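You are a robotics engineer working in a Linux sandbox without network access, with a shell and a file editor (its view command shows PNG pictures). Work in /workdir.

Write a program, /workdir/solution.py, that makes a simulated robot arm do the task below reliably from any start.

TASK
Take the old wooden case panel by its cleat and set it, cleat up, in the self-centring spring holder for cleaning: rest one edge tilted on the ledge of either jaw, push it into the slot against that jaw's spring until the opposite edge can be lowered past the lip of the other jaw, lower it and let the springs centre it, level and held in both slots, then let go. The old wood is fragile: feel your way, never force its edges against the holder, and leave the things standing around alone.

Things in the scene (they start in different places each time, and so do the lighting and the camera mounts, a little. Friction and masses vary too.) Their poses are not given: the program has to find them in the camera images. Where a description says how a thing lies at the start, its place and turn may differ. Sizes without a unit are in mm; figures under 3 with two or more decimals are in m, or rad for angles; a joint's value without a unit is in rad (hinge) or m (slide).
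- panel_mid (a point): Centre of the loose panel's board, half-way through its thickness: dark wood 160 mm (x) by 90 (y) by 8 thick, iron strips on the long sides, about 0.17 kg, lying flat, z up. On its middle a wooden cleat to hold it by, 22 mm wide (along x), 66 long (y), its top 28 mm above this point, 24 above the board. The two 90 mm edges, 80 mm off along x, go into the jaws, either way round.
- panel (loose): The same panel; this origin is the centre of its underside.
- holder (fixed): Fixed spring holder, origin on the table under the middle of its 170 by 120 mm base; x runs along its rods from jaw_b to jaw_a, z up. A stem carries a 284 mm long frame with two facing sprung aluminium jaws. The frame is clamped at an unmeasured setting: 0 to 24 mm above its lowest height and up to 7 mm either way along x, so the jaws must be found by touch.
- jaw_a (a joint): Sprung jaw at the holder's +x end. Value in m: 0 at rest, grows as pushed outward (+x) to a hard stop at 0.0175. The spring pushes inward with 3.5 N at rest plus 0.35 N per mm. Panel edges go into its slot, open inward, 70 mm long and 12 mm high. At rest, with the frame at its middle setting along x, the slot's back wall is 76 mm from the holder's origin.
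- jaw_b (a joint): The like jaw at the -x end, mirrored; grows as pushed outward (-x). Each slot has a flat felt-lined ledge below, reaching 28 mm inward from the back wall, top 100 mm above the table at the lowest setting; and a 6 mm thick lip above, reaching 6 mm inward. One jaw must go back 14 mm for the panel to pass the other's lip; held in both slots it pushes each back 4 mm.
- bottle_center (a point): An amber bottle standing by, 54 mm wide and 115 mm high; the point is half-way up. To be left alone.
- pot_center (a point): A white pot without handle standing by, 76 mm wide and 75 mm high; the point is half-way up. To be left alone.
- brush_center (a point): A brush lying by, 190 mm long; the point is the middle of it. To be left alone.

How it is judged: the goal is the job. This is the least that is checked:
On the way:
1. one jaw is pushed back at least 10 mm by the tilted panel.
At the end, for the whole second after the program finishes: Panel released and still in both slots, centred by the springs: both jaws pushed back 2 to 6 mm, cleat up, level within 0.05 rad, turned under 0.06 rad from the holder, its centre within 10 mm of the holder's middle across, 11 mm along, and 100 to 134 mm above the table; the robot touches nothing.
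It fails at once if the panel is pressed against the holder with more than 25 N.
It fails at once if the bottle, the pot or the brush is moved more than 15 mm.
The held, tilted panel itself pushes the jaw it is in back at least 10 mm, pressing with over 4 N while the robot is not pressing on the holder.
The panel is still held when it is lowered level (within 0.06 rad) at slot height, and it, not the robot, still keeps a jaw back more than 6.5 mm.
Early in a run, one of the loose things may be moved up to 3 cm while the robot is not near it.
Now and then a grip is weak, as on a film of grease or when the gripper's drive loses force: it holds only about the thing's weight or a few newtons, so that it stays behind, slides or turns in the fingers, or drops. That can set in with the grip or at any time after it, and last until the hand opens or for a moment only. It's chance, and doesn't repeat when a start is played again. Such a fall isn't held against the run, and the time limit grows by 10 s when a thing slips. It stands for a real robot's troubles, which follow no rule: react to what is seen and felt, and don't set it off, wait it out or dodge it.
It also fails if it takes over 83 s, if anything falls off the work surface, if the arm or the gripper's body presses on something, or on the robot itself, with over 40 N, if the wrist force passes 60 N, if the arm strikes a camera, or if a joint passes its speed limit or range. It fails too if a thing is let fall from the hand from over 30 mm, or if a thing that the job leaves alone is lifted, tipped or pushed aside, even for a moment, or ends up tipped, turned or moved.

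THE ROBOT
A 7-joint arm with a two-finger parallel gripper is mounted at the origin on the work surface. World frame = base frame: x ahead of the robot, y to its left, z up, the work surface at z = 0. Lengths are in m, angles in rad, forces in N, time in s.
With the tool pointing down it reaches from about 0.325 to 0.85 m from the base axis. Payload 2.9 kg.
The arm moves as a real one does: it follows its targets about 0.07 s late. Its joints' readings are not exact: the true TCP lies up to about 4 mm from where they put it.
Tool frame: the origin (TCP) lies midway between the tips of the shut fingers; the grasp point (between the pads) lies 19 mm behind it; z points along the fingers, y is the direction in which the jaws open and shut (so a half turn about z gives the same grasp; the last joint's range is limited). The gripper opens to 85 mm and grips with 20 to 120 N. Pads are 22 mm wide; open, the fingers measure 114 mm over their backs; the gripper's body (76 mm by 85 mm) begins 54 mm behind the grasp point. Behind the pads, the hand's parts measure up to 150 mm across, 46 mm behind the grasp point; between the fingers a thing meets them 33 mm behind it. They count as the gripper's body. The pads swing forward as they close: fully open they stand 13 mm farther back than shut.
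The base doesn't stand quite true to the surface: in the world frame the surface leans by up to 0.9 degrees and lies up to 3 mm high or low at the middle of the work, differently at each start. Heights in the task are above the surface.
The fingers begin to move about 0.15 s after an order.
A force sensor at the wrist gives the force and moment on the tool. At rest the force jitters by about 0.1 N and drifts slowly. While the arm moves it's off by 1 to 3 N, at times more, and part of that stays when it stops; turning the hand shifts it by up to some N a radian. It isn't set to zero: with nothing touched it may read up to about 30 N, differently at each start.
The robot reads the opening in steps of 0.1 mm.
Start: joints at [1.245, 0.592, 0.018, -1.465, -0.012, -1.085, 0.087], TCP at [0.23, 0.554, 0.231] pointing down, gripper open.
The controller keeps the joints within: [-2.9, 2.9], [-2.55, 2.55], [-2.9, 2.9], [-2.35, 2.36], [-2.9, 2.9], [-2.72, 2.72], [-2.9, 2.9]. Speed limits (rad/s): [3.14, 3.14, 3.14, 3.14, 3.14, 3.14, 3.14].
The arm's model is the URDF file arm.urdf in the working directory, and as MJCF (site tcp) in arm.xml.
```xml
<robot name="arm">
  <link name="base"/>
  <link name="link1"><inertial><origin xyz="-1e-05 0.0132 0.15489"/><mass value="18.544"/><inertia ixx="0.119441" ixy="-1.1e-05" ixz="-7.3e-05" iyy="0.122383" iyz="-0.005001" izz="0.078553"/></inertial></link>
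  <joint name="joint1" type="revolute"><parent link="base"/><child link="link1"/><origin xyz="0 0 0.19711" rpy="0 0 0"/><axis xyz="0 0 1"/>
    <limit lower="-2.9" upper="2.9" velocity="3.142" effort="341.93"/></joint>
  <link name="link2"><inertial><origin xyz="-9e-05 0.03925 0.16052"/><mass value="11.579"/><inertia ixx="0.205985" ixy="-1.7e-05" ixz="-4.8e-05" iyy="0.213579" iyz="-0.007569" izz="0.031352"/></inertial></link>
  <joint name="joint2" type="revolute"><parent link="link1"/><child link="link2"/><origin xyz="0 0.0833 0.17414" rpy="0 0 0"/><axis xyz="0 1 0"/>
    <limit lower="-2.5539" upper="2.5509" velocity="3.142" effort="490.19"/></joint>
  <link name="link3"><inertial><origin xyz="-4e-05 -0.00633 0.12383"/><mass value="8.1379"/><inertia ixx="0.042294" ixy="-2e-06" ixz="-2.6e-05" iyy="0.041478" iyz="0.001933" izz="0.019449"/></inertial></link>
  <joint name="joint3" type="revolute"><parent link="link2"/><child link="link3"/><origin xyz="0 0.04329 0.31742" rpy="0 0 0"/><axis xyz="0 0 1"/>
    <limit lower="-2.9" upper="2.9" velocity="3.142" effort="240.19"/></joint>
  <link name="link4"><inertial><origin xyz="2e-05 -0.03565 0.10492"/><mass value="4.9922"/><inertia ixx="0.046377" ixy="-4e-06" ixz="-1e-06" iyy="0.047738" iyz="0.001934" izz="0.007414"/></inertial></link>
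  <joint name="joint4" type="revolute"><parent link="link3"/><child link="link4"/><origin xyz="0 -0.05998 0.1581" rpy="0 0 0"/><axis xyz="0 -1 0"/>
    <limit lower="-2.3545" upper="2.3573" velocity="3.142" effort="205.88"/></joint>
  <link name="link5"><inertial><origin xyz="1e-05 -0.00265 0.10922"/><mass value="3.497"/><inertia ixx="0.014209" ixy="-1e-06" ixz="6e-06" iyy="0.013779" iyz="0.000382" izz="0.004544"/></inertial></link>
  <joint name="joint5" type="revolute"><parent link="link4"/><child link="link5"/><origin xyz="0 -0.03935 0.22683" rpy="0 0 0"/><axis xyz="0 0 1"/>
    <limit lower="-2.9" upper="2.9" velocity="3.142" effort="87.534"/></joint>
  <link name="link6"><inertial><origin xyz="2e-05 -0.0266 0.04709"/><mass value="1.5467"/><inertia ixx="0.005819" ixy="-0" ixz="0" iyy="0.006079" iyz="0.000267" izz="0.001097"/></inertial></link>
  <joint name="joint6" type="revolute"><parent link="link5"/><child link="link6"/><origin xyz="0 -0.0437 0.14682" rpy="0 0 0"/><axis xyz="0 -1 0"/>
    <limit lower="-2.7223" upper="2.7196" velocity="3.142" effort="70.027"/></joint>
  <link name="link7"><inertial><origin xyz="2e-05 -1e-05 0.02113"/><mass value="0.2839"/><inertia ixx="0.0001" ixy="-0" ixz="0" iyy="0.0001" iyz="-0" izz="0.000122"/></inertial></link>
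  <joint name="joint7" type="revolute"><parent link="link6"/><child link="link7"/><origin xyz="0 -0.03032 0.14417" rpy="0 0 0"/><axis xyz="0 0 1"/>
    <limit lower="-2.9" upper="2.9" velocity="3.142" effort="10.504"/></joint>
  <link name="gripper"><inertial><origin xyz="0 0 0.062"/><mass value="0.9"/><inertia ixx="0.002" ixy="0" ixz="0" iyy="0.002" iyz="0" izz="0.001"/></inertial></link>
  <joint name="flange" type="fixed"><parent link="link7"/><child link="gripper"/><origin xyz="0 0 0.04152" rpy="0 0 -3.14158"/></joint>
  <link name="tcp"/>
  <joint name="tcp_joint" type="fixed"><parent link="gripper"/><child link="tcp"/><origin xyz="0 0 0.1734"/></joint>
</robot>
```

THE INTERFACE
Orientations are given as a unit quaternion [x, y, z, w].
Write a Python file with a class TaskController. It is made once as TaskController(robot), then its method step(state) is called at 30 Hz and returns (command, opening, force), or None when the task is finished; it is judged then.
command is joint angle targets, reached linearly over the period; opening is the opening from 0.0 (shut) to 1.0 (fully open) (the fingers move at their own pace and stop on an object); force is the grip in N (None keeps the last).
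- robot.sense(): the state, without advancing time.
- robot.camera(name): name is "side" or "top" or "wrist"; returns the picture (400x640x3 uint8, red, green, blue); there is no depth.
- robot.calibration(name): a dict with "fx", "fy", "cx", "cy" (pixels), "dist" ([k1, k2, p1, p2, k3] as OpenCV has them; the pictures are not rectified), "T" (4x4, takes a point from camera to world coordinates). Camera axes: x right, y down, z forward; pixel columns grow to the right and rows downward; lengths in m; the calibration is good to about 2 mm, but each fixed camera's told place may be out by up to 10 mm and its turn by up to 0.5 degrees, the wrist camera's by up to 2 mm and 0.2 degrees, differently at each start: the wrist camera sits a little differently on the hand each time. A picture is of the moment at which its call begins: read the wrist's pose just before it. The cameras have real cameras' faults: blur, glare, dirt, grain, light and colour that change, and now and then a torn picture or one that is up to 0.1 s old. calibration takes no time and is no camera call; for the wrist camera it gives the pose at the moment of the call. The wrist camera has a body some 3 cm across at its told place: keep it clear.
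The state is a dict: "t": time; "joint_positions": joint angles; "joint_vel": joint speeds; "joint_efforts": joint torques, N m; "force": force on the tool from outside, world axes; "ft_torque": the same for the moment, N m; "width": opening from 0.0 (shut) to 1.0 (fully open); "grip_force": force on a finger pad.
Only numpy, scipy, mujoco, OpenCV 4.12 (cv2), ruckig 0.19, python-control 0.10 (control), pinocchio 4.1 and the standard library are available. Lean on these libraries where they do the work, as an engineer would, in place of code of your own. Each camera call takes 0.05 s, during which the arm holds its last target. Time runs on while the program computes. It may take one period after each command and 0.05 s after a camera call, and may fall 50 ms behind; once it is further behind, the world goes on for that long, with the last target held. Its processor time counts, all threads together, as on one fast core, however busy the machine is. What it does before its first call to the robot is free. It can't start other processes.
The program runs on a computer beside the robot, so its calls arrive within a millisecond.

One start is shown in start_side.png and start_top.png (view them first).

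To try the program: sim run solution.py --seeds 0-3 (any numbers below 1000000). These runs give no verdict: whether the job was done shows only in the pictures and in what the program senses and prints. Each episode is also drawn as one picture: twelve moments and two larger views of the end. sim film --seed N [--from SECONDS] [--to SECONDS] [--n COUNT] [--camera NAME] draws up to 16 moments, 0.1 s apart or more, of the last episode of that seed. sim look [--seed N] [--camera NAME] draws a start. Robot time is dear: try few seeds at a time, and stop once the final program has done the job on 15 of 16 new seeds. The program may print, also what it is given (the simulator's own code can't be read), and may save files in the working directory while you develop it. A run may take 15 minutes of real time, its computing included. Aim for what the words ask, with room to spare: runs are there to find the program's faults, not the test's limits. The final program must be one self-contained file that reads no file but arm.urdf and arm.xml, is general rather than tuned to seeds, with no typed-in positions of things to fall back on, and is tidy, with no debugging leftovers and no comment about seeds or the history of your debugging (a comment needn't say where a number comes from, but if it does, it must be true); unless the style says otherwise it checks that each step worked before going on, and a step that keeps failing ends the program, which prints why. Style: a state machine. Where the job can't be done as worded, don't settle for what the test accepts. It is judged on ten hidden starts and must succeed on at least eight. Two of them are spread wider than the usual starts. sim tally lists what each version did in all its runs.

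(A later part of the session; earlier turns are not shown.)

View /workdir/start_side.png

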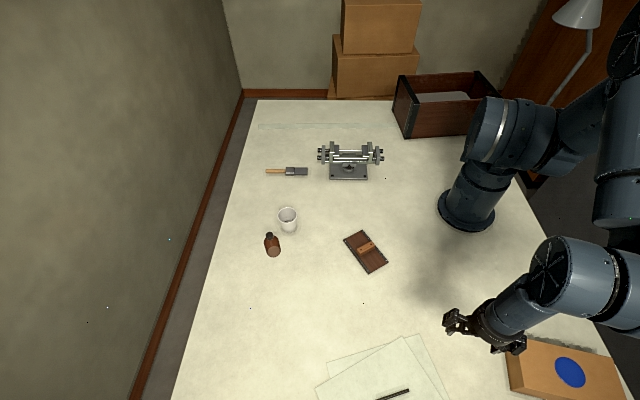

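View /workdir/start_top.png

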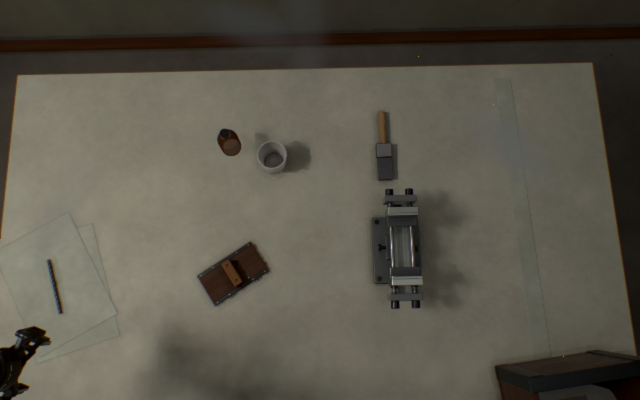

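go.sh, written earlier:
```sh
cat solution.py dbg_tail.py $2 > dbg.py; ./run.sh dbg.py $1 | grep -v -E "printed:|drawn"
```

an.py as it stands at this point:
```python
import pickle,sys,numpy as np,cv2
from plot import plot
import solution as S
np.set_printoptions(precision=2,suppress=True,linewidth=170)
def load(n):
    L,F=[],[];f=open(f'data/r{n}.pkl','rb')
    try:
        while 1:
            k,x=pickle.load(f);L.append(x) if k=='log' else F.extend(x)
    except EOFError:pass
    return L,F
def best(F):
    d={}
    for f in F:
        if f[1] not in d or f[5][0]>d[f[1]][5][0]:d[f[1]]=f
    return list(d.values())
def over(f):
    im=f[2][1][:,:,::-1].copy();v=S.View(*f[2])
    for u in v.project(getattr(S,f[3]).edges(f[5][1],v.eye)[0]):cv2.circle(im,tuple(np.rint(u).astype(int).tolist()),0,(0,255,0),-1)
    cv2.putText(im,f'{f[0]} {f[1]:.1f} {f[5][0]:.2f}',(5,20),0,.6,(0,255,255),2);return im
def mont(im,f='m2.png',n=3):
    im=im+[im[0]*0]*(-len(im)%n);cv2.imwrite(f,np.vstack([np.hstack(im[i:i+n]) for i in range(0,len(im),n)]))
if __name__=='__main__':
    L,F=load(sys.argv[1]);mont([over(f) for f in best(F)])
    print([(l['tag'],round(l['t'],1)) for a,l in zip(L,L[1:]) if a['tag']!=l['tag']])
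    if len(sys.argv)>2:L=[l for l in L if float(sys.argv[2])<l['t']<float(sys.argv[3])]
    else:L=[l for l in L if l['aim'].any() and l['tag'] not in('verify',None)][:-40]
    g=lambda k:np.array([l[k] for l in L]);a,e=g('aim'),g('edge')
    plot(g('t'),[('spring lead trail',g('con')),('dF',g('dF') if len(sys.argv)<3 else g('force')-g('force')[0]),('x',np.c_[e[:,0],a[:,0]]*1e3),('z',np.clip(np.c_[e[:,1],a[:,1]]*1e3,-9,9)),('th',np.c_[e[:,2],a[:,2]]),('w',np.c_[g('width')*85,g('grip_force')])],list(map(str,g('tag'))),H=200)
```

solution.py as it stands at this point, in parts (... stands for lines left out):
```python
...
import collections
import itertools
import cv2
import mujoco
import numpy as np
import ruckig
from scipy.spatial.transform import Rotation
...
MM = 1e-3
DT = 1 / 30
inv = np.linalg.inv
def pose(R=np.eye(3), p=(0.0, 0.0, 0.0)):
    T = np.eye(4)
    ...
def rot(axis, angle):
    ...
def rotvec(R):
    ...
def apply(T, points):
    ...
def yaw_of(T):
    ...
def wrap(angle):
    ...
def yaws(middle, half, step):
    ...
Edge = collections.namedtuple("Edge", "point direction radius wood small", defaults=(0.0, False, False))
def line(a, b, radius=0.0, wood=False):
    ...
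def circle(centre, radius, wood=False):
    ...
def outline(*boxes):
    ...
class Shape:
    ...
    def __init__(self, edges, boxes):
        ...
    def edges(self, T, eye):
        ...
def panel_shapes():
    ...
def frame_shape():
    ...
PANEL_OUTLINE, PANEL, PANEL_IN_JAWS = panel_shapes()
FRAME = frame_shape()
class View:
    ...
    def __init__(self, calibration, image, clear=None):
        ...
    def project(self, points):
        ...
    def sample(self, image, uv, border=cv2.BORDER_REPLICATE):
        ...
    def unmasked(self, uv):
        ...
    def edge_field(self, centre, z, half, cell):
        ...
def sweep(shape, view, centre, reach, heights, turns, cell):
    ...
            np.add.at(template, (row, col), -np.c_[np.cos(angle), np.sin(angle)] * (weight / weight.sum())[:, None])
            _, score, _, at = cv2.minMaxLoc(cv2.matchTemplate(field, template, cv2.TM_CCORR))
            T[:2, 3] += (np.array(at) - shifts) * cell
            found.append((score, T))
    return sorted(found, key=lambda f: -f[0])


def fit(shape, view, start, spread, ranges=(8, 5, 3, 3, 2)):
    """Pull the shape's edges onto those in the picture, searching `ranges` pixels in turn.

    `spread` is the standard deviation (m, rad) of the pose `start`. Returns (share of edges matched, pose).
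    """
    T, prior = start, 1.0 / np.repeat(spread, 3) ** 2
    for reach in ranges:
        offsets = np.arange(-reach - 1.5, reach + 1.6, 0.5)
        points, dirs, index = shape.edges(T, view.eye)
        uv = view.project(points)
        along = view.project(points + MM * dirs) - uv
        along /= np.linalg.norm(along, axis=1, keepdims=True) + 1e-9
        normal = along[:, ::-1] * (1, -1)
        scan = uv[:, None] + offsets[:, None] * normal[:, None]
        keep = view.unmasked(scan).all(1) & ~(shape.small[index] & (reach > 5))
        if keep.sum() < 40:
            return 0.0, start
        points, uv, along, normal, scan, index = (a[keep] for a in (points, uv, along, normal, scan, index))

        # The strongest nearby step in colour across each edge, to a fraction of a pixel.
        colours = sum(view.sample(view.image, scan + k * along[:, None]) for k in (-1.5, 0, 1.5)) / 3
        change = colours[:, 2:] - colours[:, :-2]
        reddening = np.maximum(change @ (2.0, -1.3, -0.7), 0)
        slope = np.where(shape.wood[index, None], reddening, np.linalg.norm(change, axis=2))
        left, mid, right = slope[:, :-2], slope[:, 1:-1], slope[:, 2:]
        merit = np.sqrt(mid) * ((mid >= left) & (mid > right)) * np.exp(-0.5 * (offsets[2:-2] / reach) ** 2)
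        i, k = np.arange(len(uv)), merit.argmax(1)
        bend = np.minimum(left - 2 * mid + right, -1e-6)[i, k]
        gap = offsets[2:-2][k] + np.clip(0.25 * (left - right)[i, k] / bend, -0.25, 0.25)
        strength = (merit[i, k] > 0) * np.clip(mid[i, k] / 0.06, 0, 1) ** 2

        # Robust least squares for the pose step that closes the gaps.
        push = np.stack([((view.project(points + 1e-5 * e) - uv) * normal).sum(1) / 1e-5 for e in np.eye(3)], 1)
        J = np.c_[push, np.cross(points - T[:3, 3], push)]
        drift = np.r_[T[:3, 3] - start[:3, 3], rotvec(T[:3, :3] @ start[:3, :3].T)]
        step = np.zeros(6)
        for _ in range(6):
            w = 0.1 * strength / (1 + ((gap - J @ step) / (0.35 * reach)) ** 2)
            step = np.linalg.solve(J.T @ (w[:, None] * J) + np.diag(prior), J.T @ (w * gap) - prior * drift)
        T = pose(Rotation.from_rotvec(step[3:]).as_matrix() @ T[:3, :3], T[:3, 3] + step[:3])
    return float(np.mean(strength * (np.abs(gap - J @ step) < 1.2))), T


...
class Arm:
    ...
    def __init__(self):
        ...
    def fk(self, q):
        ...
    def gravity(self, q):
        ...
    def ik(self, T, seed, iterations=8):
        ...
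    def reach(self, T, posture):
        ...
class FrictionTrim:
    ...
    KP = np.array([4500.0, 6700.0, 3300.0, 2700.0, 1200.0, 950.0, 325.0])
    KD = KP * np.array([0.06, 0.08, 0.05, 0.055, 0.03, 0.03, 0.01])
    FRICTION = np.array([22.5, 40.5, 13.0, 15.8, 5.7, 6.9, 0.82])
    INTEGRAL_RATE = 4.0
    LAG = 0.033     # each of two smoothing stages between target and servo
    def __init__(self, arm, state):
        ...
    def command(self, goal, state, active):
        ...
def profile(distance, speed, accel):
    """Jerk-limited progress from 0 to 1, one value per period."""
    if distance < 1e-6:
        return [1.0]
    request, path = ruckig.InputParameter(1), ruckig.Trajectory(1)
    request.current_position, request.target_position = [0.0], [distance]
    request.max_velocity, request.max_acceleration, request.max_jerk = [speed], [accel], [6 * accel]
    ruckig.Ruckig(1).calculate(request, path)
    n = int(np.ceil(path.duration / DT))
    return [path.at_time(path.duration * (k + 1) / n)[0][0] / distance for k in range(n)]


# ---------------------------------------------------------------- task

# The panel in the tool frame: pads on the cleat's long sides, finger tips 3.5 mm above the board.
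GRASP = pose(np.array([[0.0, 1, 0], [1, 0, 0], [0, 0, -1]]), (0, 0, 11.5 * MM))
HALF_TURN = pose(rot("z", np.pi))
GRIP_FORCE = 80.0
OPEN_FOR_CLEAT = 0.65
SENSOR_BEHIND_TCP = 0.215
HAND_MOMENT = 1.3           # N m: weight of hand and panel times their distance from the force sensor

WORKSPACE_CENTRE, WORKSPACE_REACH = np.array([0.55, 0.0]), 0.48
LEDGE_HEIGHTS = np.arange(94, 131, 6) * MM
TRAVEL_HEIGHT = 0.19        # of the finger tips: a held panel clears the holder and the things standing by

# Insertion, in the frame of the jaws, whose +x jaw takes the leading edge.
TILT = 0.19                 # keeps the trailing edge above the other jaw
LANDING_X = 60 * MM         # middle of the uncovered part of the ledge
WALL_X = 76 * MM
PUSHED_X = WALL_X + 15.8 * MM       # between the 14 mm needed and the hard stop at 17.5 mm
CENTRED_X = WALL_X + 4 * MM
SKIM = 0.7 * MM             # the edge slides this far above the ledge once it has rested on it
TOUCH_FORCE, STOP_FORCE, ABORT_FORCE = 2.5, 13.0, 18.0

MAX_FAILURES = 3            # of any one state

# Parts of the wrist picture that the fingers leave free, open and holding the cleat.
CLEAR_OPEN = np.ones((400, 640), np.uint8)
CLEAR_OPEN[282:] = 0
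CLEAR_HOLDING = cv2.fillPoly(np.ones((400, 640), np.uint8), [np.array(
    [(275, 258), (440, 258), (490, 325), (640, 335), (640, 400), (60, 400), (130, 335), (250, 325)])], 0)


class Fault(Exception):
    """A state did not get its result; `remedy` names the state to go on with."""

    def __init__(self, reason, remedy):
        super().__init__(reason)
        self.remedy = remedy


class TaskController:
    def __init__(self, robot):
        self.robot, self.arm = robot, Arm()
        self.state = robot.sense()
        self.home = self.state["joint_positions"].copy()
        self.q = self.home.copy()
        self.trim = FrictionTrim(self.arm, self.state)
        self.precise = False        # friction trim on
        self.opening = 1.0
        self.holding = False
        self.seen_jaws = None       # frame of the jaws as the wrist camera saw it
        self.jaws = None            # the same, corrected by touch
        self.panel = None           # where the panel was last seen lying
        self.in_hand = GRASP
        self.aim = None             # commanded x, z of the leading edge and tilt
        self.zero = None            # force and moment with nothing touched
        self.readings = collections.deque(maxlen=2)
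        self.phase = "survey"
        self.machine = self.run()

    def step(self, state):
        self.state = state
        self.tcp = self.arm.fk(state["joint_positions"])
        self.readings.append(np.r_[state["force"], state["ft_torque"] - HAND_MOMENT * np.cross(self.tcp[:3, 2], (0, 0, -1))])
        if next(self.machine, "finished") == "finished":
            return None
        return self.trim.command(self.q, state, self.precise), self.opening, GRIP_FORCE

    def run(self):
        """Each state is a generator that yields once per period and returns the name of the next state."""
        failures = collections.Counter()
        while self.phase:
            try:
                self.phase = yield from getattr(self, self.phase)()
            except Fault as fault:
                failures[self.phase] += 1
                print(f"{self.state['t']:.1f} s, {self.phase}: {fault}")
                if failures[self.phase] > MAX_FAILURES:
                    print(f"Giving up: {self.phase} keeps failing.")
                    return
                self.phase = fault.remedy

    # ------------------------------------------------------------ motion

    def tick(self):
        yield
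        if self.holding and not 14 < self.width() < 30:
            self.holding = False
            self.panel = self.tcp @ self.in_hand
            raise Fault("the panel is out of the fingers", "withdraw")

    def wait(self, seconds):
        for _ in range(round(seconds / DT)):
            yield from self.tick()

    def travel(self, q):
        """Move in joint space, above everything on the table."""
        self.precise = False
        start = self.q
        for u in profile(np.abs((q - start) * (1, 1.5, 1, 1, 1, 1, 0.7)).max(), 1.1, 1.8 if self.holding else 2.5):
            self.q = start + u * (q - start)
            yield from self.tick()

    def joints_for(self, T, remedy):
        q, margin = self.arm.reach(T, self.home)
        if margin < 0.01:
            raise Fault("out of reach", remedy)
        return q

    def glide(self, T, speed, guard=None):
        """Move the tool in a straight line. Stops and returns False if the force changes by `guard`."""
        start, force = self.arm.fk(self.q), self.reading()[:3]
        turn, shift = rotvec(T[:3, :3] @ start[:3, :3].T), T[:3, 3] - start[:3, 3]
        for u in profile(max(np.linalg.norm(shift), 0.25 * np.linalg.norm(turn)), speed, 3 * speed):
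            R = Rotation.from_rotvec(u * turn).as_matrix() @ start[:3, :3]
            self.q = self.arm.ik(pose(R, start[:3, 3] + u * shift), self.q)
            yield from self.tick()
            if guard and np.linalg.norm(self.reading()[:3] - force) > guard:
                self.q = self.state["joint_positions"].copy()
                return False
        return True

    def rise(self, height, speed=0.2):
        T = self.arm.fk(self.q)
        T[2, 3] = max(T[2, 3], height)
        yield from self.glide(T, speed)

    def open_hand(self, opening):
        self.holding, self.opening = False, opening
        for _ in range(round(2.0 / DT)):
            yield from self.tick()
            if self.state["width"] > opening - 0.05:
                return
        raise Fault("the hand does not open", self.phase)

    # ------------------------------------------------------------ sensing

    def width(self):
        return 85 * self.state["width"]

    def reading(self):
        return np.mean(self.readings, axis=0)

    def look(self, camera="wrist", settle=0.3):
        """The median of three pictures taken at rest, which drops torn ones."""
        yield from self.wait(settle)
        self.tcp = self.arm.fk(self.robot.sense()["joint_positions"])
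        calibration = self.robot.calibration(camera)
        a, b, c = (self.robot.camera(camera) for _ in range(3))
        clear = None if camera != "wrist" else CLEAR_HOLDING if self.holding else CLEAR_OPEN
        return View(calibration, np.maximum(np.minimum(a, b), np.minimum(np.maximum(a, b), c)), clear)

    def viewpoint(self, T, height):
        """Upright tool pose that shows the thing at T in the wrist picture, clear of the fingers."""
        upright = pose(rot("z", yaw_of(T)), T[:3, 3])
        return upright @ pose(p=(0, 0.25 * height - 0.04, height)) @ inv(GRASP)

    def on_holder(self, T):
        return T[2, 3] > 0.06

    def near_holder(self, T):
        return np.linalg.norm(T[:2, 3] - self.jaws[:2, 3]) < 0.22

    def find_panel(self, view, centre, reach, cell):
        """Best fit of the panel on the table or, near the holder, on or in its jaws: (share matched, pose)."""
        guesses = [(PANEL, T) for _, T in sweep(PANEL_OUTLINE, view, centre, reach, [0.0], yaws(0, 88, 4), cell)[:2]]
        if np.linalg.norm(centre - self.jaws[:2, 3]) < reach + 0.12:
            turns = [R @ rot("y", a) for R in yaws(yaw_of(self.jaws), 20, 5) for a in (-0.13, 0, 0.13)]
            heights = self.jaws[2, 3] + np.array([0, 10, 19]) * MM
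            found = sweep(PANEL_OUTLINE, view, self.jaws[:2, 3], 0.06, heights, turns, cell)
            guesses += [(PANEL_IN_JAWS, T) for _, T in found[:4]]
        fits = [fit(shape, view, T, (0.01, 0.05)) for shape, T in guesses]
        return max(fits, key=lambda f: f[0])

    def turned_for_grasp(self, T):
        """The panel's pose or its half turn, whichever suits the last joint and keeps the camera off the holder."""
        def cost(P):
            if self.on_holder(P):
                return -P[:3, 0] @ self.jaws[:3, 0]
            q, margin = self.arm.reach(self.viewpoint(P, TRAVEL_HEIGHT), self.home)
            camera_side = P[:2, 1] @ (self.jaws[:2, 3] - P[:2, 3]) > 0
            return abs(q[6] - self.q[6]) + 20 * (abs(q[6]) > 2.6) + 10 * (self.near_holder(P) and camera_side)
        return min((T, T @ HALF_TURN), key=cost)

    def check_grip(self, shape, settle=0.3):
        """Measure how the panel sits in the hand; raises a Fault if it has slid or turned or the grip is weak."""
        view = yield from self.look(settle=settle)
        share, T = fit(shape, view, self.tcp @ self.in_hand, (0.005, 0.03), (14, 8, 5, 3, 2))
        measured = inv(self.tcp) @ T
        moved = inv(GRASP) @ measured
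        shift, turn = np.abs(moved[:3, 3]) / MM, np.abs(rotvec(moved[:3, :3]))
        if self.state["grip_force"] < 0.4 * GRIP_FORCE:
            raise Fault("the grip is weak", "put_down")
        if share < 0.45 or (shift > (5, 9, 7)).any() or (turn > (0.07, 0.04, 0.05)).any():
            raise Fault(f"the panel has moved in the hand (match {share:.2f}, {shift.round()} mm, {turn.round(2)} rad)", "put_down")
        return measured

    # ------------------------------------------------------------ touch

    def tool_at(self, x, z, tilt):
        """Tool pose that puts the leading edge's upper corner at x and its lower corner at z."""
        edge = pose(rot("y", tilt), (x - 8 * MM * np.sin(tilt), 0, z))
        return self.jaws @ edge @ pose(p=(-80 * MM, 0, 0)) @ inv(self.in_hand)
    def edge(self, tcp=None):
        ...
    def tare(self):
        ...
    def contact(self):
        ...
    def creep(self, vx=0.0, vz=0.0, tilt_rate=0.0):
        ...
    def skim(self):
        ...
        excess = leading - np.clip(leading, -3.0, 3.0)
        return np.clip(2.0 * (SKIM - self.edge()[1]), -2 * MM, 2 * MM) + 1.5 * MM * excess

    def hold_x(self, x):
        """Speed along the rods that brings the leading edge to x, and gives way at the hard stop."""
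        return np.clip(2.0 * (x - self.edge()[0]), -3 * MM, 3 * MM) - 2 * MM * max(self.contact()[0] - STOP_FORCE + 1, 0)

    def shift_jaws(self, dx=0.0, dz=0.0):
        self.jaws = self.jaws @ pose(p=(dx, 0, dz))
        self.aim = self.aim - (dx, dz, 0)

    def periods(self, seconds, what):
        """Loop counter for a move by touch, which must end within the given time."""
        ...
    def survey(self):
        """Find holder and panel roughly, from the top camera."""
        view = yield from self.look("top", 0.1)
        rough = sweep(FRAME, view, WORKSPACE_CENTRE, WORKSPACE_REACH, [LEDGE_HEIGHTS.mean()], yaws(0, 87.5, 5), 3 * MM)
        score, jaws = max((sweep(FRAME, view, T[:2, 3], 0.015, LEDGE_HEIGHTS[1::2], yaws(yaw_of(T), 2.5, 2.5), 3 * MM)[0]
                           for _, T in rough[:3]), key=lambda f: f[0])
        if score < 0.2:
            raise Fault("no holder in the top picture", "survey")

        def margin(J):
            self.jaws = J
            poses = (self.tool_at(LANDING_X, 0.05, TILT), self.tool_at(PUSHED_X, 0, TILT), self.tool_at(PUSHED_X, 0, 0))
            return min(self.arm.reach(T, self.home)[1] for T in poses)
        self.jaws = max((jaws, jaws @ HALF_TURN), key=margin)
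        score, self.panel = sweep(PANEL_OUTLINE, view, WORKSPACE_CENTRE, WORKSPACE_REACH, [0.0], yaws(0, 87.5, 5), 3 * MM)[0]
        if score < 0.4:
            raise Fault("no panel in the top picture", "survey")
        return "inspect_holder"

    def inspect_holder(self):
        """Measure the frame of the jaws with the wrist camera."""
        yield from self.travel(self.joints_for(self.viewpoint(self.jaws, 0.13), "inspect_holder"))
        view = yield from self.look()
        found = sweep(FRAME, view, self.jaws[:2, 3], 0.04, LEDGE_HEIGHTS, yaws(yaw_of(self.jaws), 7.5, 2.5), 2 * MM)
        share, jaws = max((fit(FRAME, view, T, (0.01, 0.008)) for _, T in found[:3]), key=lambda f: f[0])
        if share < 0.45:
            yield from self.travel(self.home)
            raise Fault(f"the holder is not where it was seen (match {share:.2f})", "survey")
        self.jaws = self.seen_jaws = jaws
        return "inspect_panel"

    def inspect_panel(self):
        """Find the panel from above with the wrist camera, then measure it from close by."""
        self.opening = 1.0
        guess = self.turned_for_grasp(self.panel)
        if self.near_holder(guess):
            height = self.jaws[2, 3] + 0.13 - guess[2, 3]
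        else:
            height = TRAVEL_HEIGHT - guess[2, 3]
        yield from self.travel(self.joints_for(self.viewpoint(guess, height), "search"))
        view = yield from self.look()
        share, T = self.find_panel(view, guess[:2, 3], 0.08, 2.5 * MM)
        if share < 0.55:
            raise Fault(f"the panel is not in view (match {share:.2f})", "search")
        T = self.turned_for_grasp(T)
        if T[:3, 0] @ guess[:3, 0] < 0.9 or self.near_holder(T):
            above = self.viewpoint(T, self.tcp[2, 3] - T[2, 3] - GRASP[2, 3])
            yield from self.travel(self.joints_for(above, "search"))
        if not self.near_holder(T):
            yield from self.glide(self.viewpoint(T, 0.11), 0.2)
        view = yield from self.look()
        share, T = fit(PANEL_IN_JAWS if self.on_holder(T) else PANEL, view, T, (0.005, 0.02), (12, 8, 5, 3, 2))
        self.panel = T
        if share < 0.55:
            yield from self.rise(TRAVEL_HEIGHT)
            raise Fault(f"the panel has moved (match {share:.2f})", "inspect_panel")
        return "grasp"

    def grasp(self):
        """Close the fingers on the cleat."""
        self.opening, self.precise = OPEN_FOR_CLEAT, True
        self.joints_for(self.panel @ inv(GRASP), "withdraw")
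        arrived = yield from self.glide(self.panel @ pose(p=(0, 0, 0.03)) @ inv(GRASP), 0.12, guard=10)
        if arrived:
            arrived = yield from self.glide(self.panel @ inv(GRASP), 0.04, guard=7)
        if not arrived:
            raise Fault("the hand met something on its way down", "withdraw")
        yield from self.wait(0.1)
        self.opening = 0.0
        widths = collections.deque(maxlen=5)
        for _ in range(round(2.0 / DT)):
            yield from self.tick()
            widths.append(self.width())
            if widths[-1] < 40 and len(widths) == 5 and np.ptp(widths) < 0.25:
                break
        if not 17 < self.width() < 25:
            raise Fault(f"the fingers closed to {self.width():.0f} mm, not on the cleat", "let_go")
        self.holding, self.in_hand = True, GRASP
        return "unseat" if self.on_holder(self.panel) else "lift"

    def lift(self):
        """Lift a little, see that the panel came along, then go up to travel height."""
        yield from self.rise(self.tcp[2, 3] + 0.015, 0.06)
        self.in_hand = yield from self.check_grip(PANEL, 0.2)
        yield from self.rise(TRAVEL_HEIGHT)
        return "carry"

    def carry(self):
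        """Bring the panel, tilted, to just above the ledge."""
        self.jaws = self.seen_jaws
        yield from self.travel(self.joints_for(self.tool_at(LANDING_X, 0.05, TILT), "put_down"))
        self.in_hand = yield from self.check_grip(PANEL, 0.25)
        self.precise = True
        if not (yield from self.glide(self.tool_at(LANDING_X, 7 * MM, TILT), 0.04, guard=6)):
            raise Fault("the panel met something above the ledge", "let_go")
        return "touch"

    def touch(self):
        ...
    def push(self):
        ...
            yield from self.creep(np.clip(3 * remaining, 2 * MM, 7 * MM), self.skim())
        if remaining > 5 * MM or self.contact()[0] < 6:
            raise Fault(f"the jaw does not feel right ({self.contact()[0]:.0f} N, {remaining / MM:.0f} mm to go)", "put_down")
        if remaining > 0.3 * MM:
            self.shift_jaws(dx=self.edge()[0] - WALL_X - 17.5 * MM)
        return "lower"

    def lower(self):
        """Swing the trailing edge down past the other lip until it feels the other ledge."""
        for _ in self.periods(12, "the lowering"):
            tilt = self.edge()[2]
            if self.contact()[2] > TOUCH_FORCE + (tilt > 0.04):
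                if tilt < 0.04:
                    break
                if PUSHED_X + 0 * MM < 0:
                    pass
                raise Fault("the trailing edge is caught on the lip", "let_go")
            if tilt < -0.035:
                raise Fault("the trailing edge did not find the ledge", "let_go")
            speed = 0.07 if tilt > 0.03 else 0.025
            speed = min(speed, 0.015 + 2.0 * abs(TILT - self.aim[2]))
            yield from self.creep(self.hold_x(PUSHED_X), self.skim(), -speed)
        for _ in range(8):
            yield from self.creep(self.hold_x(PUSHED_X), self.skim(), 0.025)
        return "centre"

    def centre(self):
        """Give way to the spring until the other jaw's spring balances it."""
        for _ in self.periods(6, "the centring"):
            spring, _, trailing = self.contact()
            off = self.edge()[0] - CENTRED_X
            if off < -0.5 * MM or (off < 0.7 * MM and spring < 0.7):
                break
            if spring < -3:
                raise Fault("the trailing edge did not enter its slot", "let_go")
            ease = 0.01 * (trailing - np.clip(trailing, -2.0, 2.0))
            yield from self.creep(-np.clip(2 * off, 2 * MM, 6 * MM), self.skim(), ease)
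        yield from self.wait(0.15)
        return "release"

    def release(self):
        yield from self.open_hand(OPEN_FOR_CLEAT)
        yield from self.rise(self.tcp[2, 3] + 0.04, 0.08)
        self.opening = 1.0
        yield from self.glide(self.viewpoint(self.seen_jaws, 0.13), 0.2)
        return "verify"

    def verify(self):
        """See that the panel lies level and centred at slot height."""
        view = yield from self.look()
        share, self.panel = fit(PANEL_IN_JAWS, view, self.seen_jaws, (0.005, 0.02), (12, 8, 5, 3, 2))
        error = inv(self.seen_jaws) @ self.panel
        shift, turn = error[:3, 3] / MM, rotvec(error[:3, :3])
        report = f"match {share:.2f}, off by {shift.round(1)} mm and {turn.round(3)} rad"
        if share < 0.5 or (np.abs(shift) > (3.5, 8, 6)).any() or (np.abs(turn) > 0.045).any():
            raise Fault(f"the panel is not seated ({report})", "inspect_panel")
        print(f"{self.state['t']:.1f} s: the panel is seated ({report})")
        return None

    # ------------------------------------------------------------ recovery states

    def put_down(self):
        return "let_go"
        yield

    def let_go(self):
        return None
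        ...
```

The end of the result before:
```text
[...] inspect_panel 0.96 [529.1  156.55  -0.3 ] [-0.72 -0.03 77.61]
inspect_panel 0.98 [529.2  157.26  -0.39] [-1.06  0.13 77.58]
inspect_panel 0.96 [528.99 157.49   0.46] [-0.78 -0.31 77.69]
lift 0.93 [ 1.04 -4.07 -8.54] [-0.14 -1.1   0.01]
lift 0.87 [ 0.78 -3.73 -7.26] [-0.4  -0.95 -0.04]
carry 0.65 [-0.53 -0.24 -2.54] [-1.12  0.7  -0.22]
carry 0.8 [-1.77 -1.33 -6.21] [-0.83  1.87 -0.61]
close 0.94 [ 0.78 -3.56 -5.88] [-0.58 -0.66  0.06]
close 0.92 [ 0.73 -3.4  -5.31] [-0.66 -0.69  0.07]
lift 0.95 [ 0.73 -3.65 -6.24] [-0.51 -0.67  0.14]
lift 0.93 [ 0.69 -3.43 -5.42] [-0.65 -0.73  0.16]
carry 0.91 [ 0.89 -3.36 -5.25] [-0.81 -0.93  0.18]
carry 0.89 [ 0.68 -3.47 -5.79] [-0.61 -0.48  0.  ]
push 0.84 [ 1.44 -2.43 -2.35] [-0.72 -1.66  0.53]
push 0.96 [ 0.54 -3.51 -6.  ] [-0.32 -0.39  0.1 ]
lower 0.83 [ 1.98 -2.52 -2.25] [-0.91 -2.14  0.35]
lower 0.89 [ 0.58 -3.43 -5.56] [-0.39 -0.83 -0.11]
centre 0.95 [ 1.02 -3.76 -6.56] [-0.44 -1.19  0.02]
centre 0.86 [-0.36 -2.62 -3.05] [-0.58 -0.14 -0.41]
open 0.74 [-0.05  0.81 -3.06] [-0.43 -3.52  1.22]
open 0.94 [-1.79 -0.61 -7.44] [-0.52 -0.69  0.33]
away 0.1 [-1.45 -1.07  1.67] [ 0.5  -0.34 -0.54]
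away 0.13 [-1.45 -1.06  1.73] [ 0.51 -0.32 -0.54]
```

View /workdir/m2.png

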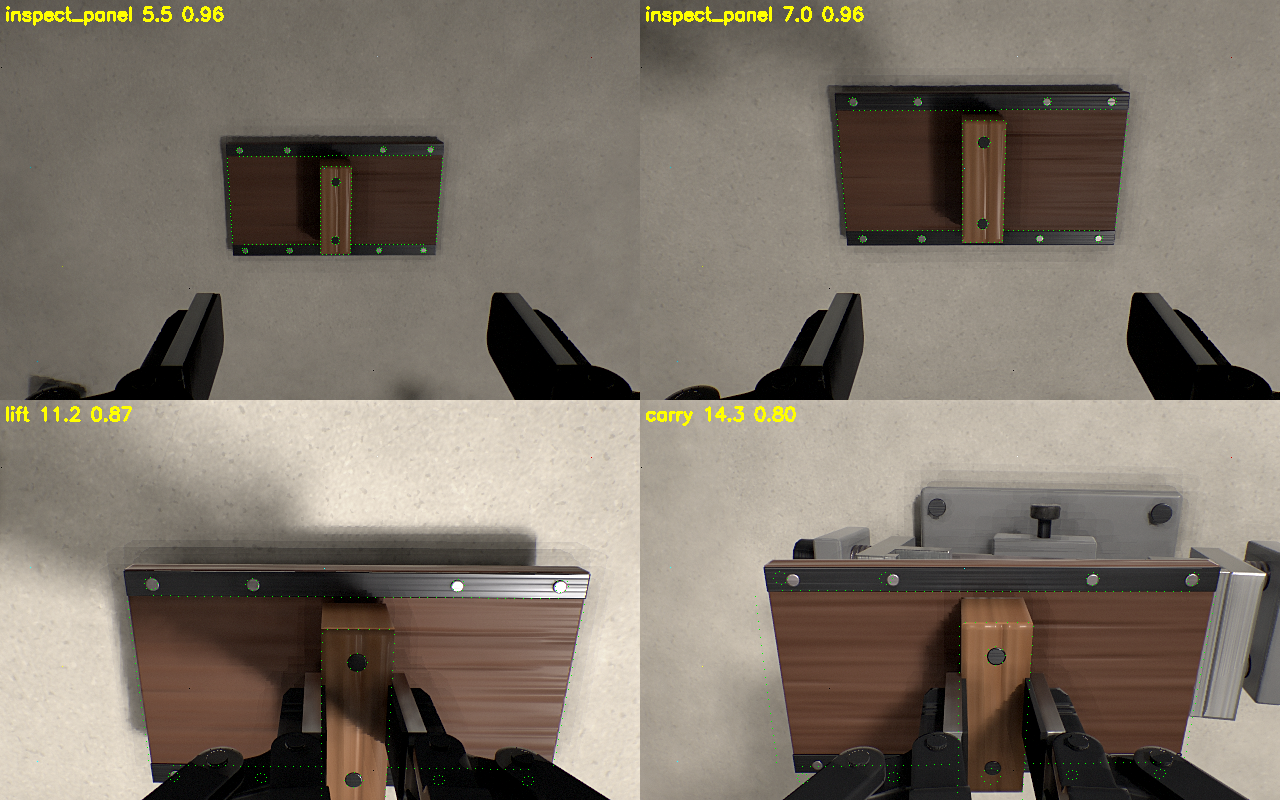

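```bash
cd /workdir; python - <<'E'
s=open('/workdir/solution.py').read()
def rep(a,b):
    global s
    assert s.count(a)==1,(s.count(a),a);s=s.replace(a,b)
def between(a,b,new):
    global s
    i=s.index(a);j=s.index(b,i) if b else len(s);s=s[:i]+new+s[j:]
between('    def check_grip','    # ------------------------------------------------------------ touch','''    def check_grip(self, shape):
        """Measure how the panel sits in the hand; a Fault if it has slid or turned far, or the grip is weak."""
        view = yield from self.look(settle=0.25)
        starts = [self.tcp @ self.in_hand @ pose(p=(0, 0, -slid * MM)) for slid in (0, -4, 4, 8, 13)]
        share, T = best(fit(shape, view, start, (0.005, 0.03), WIDE) for start in starts)
        if share < 0.55:
            raise Fault(f"the panel is not seen in the hand (match {share:.2f})", "put_down")
        self.in_hand = inv(self.tcp) @ T
        moved = inv(GRASP) @ self.in_hand
        shift, turn = moved[:3, 3] / MM, rotvec(moved[:3, :3])
        if (np.abs(shift) > (5, 9, 7)).any() or (np.abs(turn) > (0.08, 0.05, 0.05)).any():
            raise Fault(f"the panel has moved in the hand by {shift.round()} mm and {turn.round(2)} rad", "put_down")
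        if self.state["grip_force"] < 0.4 * GRIP_FORCE:
            raise Fault("the grip is weak", "put_down")

''')
rep('''def fit(shape, view, start, spread, ranges=(8, 5, 3, 3, 2)):''','''NARROW, WIDE = (8, 5, 3, 3, 2), (14, 8, 5, 3, 2)


def best(scored):
    return max(scored, key=lambda item: item[0])


def fit(shape, view, start, spread, ranges=NARROW):''')
s=s.replace("(12, 8, 5, 3, 2)","WIDE")
rep('''        fits = [fit(shape, view, T, (0.01, 0.05)) for shape, T in guesses]
        return max(fits, key=lambda f: f[0])''','''        return best(fit(shape, view, T, (0.01, 0.05), WIDE) for shape, T in guesses)''')
rep('''max((fit(FRAME, view, T, (0.01, 0.008)) for _, T in found[:3]), key=lambda f: f[0])''','''best(fit(FRAME, view, T, (0.01, 0.008)) for _, T in found[:3])''')
rep('''max((sweep(FRAME, view, T[:2, 3], 0.015, LEDGE_HEIGHTS[1::2], yaws(yaw_of(T), 2.5, 2.5), 3 * MM)[0]
                           for _, T in rough[:3]), key=lambda f: f[0])''','''best(sweep(FRAME, view, T[:2, 3], 0.015, LEDGE_HEIGHTS[1::2], yaws(yaw_of(T), 2.5, 2.5), 3 * MM)[0]
                           for _, T in rough[:3])''')
rep("self.in_hand = yield from self.check_grip(PANEL, 0.2)\n","yield from self.check_grip(PANEL)\n")
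rep("self.in_hand = yield from self.check_grip(PANEL, 0.25)","yield from self.check_grip(PANEL)")
rep('''        for u in profile(np.abs((q - start) * (1, 1.5, 1, 1, 1, 1, 0.7)).max(), 1.1, 1.8 if self.holding else 2.5):
            self.q = start + u * (q - start)
            yield from self.tick()
''','''        try:
            for u in profile(np.abs((q - start) * (1, 1.5, 1, 1, 1, 1, 0.7)).max(), 1.1, 1.8 if self.holding else 2.5):
                advance = start + u * (q - start) - self.q
                self.q = self.q + advance
                yield from self.tick()
        except Fault:
            for share in np.linspace(1, 0, 8):
                self.q = self.q + share * advance
                yield
            raise
''')
rep("        self.holding = False\n        self.seen_jaws","        self.holding = False\n        self.levelled = False       # the panel has been lowered between the jaws\n        self.seen_jaws")
between('    def lower(self):','    def centre(self):','''    def lower(self):
        """Swing the trailing edge down past the other lip until it feels the other ledge."""
        for k in self.periods(10, "the lowering"):
            tilt, trailing = self.edge()[2], self.contact()[2]
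            if tilt > 0.04 and trailing > TOUCH_FORCE + 1:
                raise Fault("the trailing edge is caught on the lip", "push_further")
            if tilt <= 0.04 and trailing > TOUCH_FORCE:
                break
            if tilt < -0.04:
                raise Fault("the trailing edge did not find the ledge", "let_go")
            speed = min(0.05 if tilt > 0.025 else 0.025, 0.01 + 0.002 * k)
            yield from self.creep(self.hold_x(PUSHED_X), self.skim(), -speed)
        self.levelled = True
        for _ in range(8):
            yield from self.creep(self.hold_x(PUSHED_X), self.skim(), 0.025)
        return "centre"

''')
between('    def release(self):','        view = yield from self.look()\n        share, self.panel','''    def release(self):
        """Let go and take the hand straight up."""
        yield from self.open_hand(OPEN_FOR_CLEAT)
        yield from self.rise(self.tcp[2, 3] + 0.04, 0.1)
        return "verify"

    def verify(self):
        """See that the panel lies level and centred at slot height."""
        self.opening, self.levelled = 1.0, False
        yield from self.glide(self.viewpoint(self.seen_jaws, 0.13), 0.2)
''')
between('    def put_down(self):',None,'''    def push_further(self):
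        """Raise the trailing edge off the lip and feel for the jaw's hard stop, to lower again just short of it."""
        yield from self.raise_trailing_edge(min(self.aim[2] + 0.05, TILT))
        yield from self.check_grip(PANEL_IN_JAWS)
        self.aim = self.edge(self.arm.fk(self.q))
        for _ in self.periods(5, "the way to the hard stop"):
            if self.contact()[0] > STOP_FORCE - 1:
                break
            yield from self.creep(2 * MM, self.skim())
        self.shift_jaws(dx=self.edge()[0] - WALL_X - 17 * MM)
        return "lower"

    def put_down(self):
        """Rest a badly held panel where it can be taken again: on the table, or tilted across the jaws."""
        self.precise = True
        if not self.on_holder(self.tcp) or not self.near_holder(self.tcp):
            self.opening = 0.0
            below = self.arm.fk(self.q)
            below[2, 3] = self.panel[2, 3] + self.in_hand[2, 3]
            yield from self.glide(below, 0.02 + 0.3 * (self.tcp[2, 3] - below[2, 3]), guard=6)
        else:
            x, z, _ = self.edge()
            if z > 15 * MM:
                yield from self.glide(self.tool_at(LANDING_X, 7 * MM, 0.14), 0.03, guard=5)
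                yield from self.glide(self.tool_at(LANDING_X, 0, 0.14), 0.008, guard=3)
            elif x > WALL_X:
                yield from self.glide(self.tool_at(WALL_X, SKIM, self.edge()[2]), 0.008, guard=15)
        return "let_go"

    def let_go(self):
        """Take the load off the panel, which the table or the holder now carries."""
        self.q = self.state["joint_positions"].copy()
        if self.holding:
            self.panel = self.tcp @ self.in_hand
        yield from self.open_hand(OPEN_FOR_CLEAT)
        return "withdraw"

    def withdraw(self):
        """Take the empty hand up to where it can look again."""
        yield from self.open_hand(OPEN_FOR_CLEAT)
        yield from self.glide(self.arm.fk(self.q) @ pose(p=(0, 0, -0.04)), 0.1)
        yield from self.rise(TRAVEL_HEIGHT)
        self.jaws = self.seen_jaws
        return "verify" if self.levelled else "inspect_panel"

    def search(self):
        """Clear the top camera's view and look for the panel all over the table and on the holder."""
        yield from self.rise(TRAVEL_HEIGHT)
        yield from self.travel(self.home)
        view = yield from self.look("top")
        found = sweep(PANEL_OUTLINE, view, WORKSPACE_CENTRE, WORKSPACE_REACH, [0.0], yaws(0, 87.5, 5), 3 * MM)[:1]
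        found += sweep(PANEL_OUTLINE, view, self.jaws[:2, 3], 0.06, [self.jaws[2, 3] + 0.01], yaws(0, 87.5, 5), 3 * MM)[:1]
        score, self.panel = best(found)
        if score < 0.3:
            raise Fault("no panel in the top picture", "search")
        return "inspect_panel"

    def unseat(self):
        """Free a panel that was taken on the holder from under the lips, and lift it off."""
        yield from self.check_grip(PANEL_IN_JAWS)
        panel = self.tcp @ self.in_hand
        local = inv(self.seen_jaws) @ panel
        ends = apply(local, np.array([(-80, 0, 0), (80, 0, 0)]) * MM)
        if ends[:, 2].max() < 7 * MM:
            yield from self.leave_slots(panel)
        elif ends[:, 2].min() < 12 * MM:
            low = ends[ends[:, 2].argmin()]
            back = -np.sign(low[0]) * max(abs(low[0]) - LANDING_X, 0)
            if not (yield from self.glide(panel @ pose(p=(back, 0, 1.5 * MM)) @ inv(self.in_hand), 0.012, guard=12)):
                raise Fault("the panel does not come out of the slot", "let_go")
        clear = self.arm.fk(self.q)
        for height, speed in ((0.02, 0.015), (0.05, 0.05)):
            if not (yield from self.glide(pose(p=(0, 0, height)) @ clear, speed, guard=9)):
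                raise Fault("the panel is caught under a lip", "let_go")
        return "carry"

    def leave_slots(self, panel):
        """The insertion in reverse, for a panel that got into both slots without being set there."""
        self.jaws = panel
        yield from self.tare()
        self.aim = self.edge(self.arm.fk(self.q))
        for _ in self.periods(5, "the push"):
            if self.edge()[0] > PUSHED_X + 2 * MM or self.contact()[0] > STOP_FORCE - 1:
                break
            yield from self.creep(5 * MM, self.skim())
        self.shift_jaws(dx=self.edge()[0] - WALL_X - 17.3 * MM)
        yield from self.raise_trailing_edge(TILT - 0.02)
        for _ in self.periods(5, "the way out of the slot"):
            if self.edge()[0] < LANDING_X + 2 * MM:
                break
            yield from self.creep(-14 * MM, self.skim())
''')
rep('''    def shift_jaws(''','''    def raise_trailing_edge(self, tilt):
        while self.aim[2] < tilt:
            if self.contact()[2] < -7:
                raise Fault("the trailing edge is caught under the lip", "let_go")
            yield from self.creep(self.hold_x(PUSHED_X), self.skim(), 0.06)

    def shift_jaws(''')
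rep("            self.opening = 0.0\n            below","            below")
open('/workdir/solution.py','w').write(s)
E
sed -i 's/getattr(S,f\[3\])/getattr(S,f[3])/' an.py; ./go.sh 3; python an.py 3
```

View /workdir/m.png

View /workdir/m2.png

```text
seed 3: ran (45.51 s, 1.27 s of it while the program computed)
  peaks (forces smoothed over 0.04 s; joint_speed as a share of its limit): {'wrist_N': 11.7, 'joint_speed': 0.44}
    11.3 s, lift: the panel has moved in the hand by [  0.  -0. -15.] mm and [ 0.01 -0.   -0.  ] rad
    44.1 s: the panel is seated (match 0.98, off by [ 0.4 -0.3  0.5] mm and [-0.006 -0.005  0.003] rad)
1 run
[('inspect_holder', 0.1), ('inspect_panel', 3.4), ('grasp', 7.0), ('lift', 10.2), ('put_down', 11.3), ('let_go', 11.7), ('withdraw', 12.1), ('inspect_panel', 14.2), ('grasp', 16.4), ('lift', 19.7), ('carry', 22.2), ('touch', 25.7), ('push', 27.4), ('lower', 32.9), ('centre', 38.6), ('release', 41.5), ('verify', 42.8), (None, 44.1)]
```

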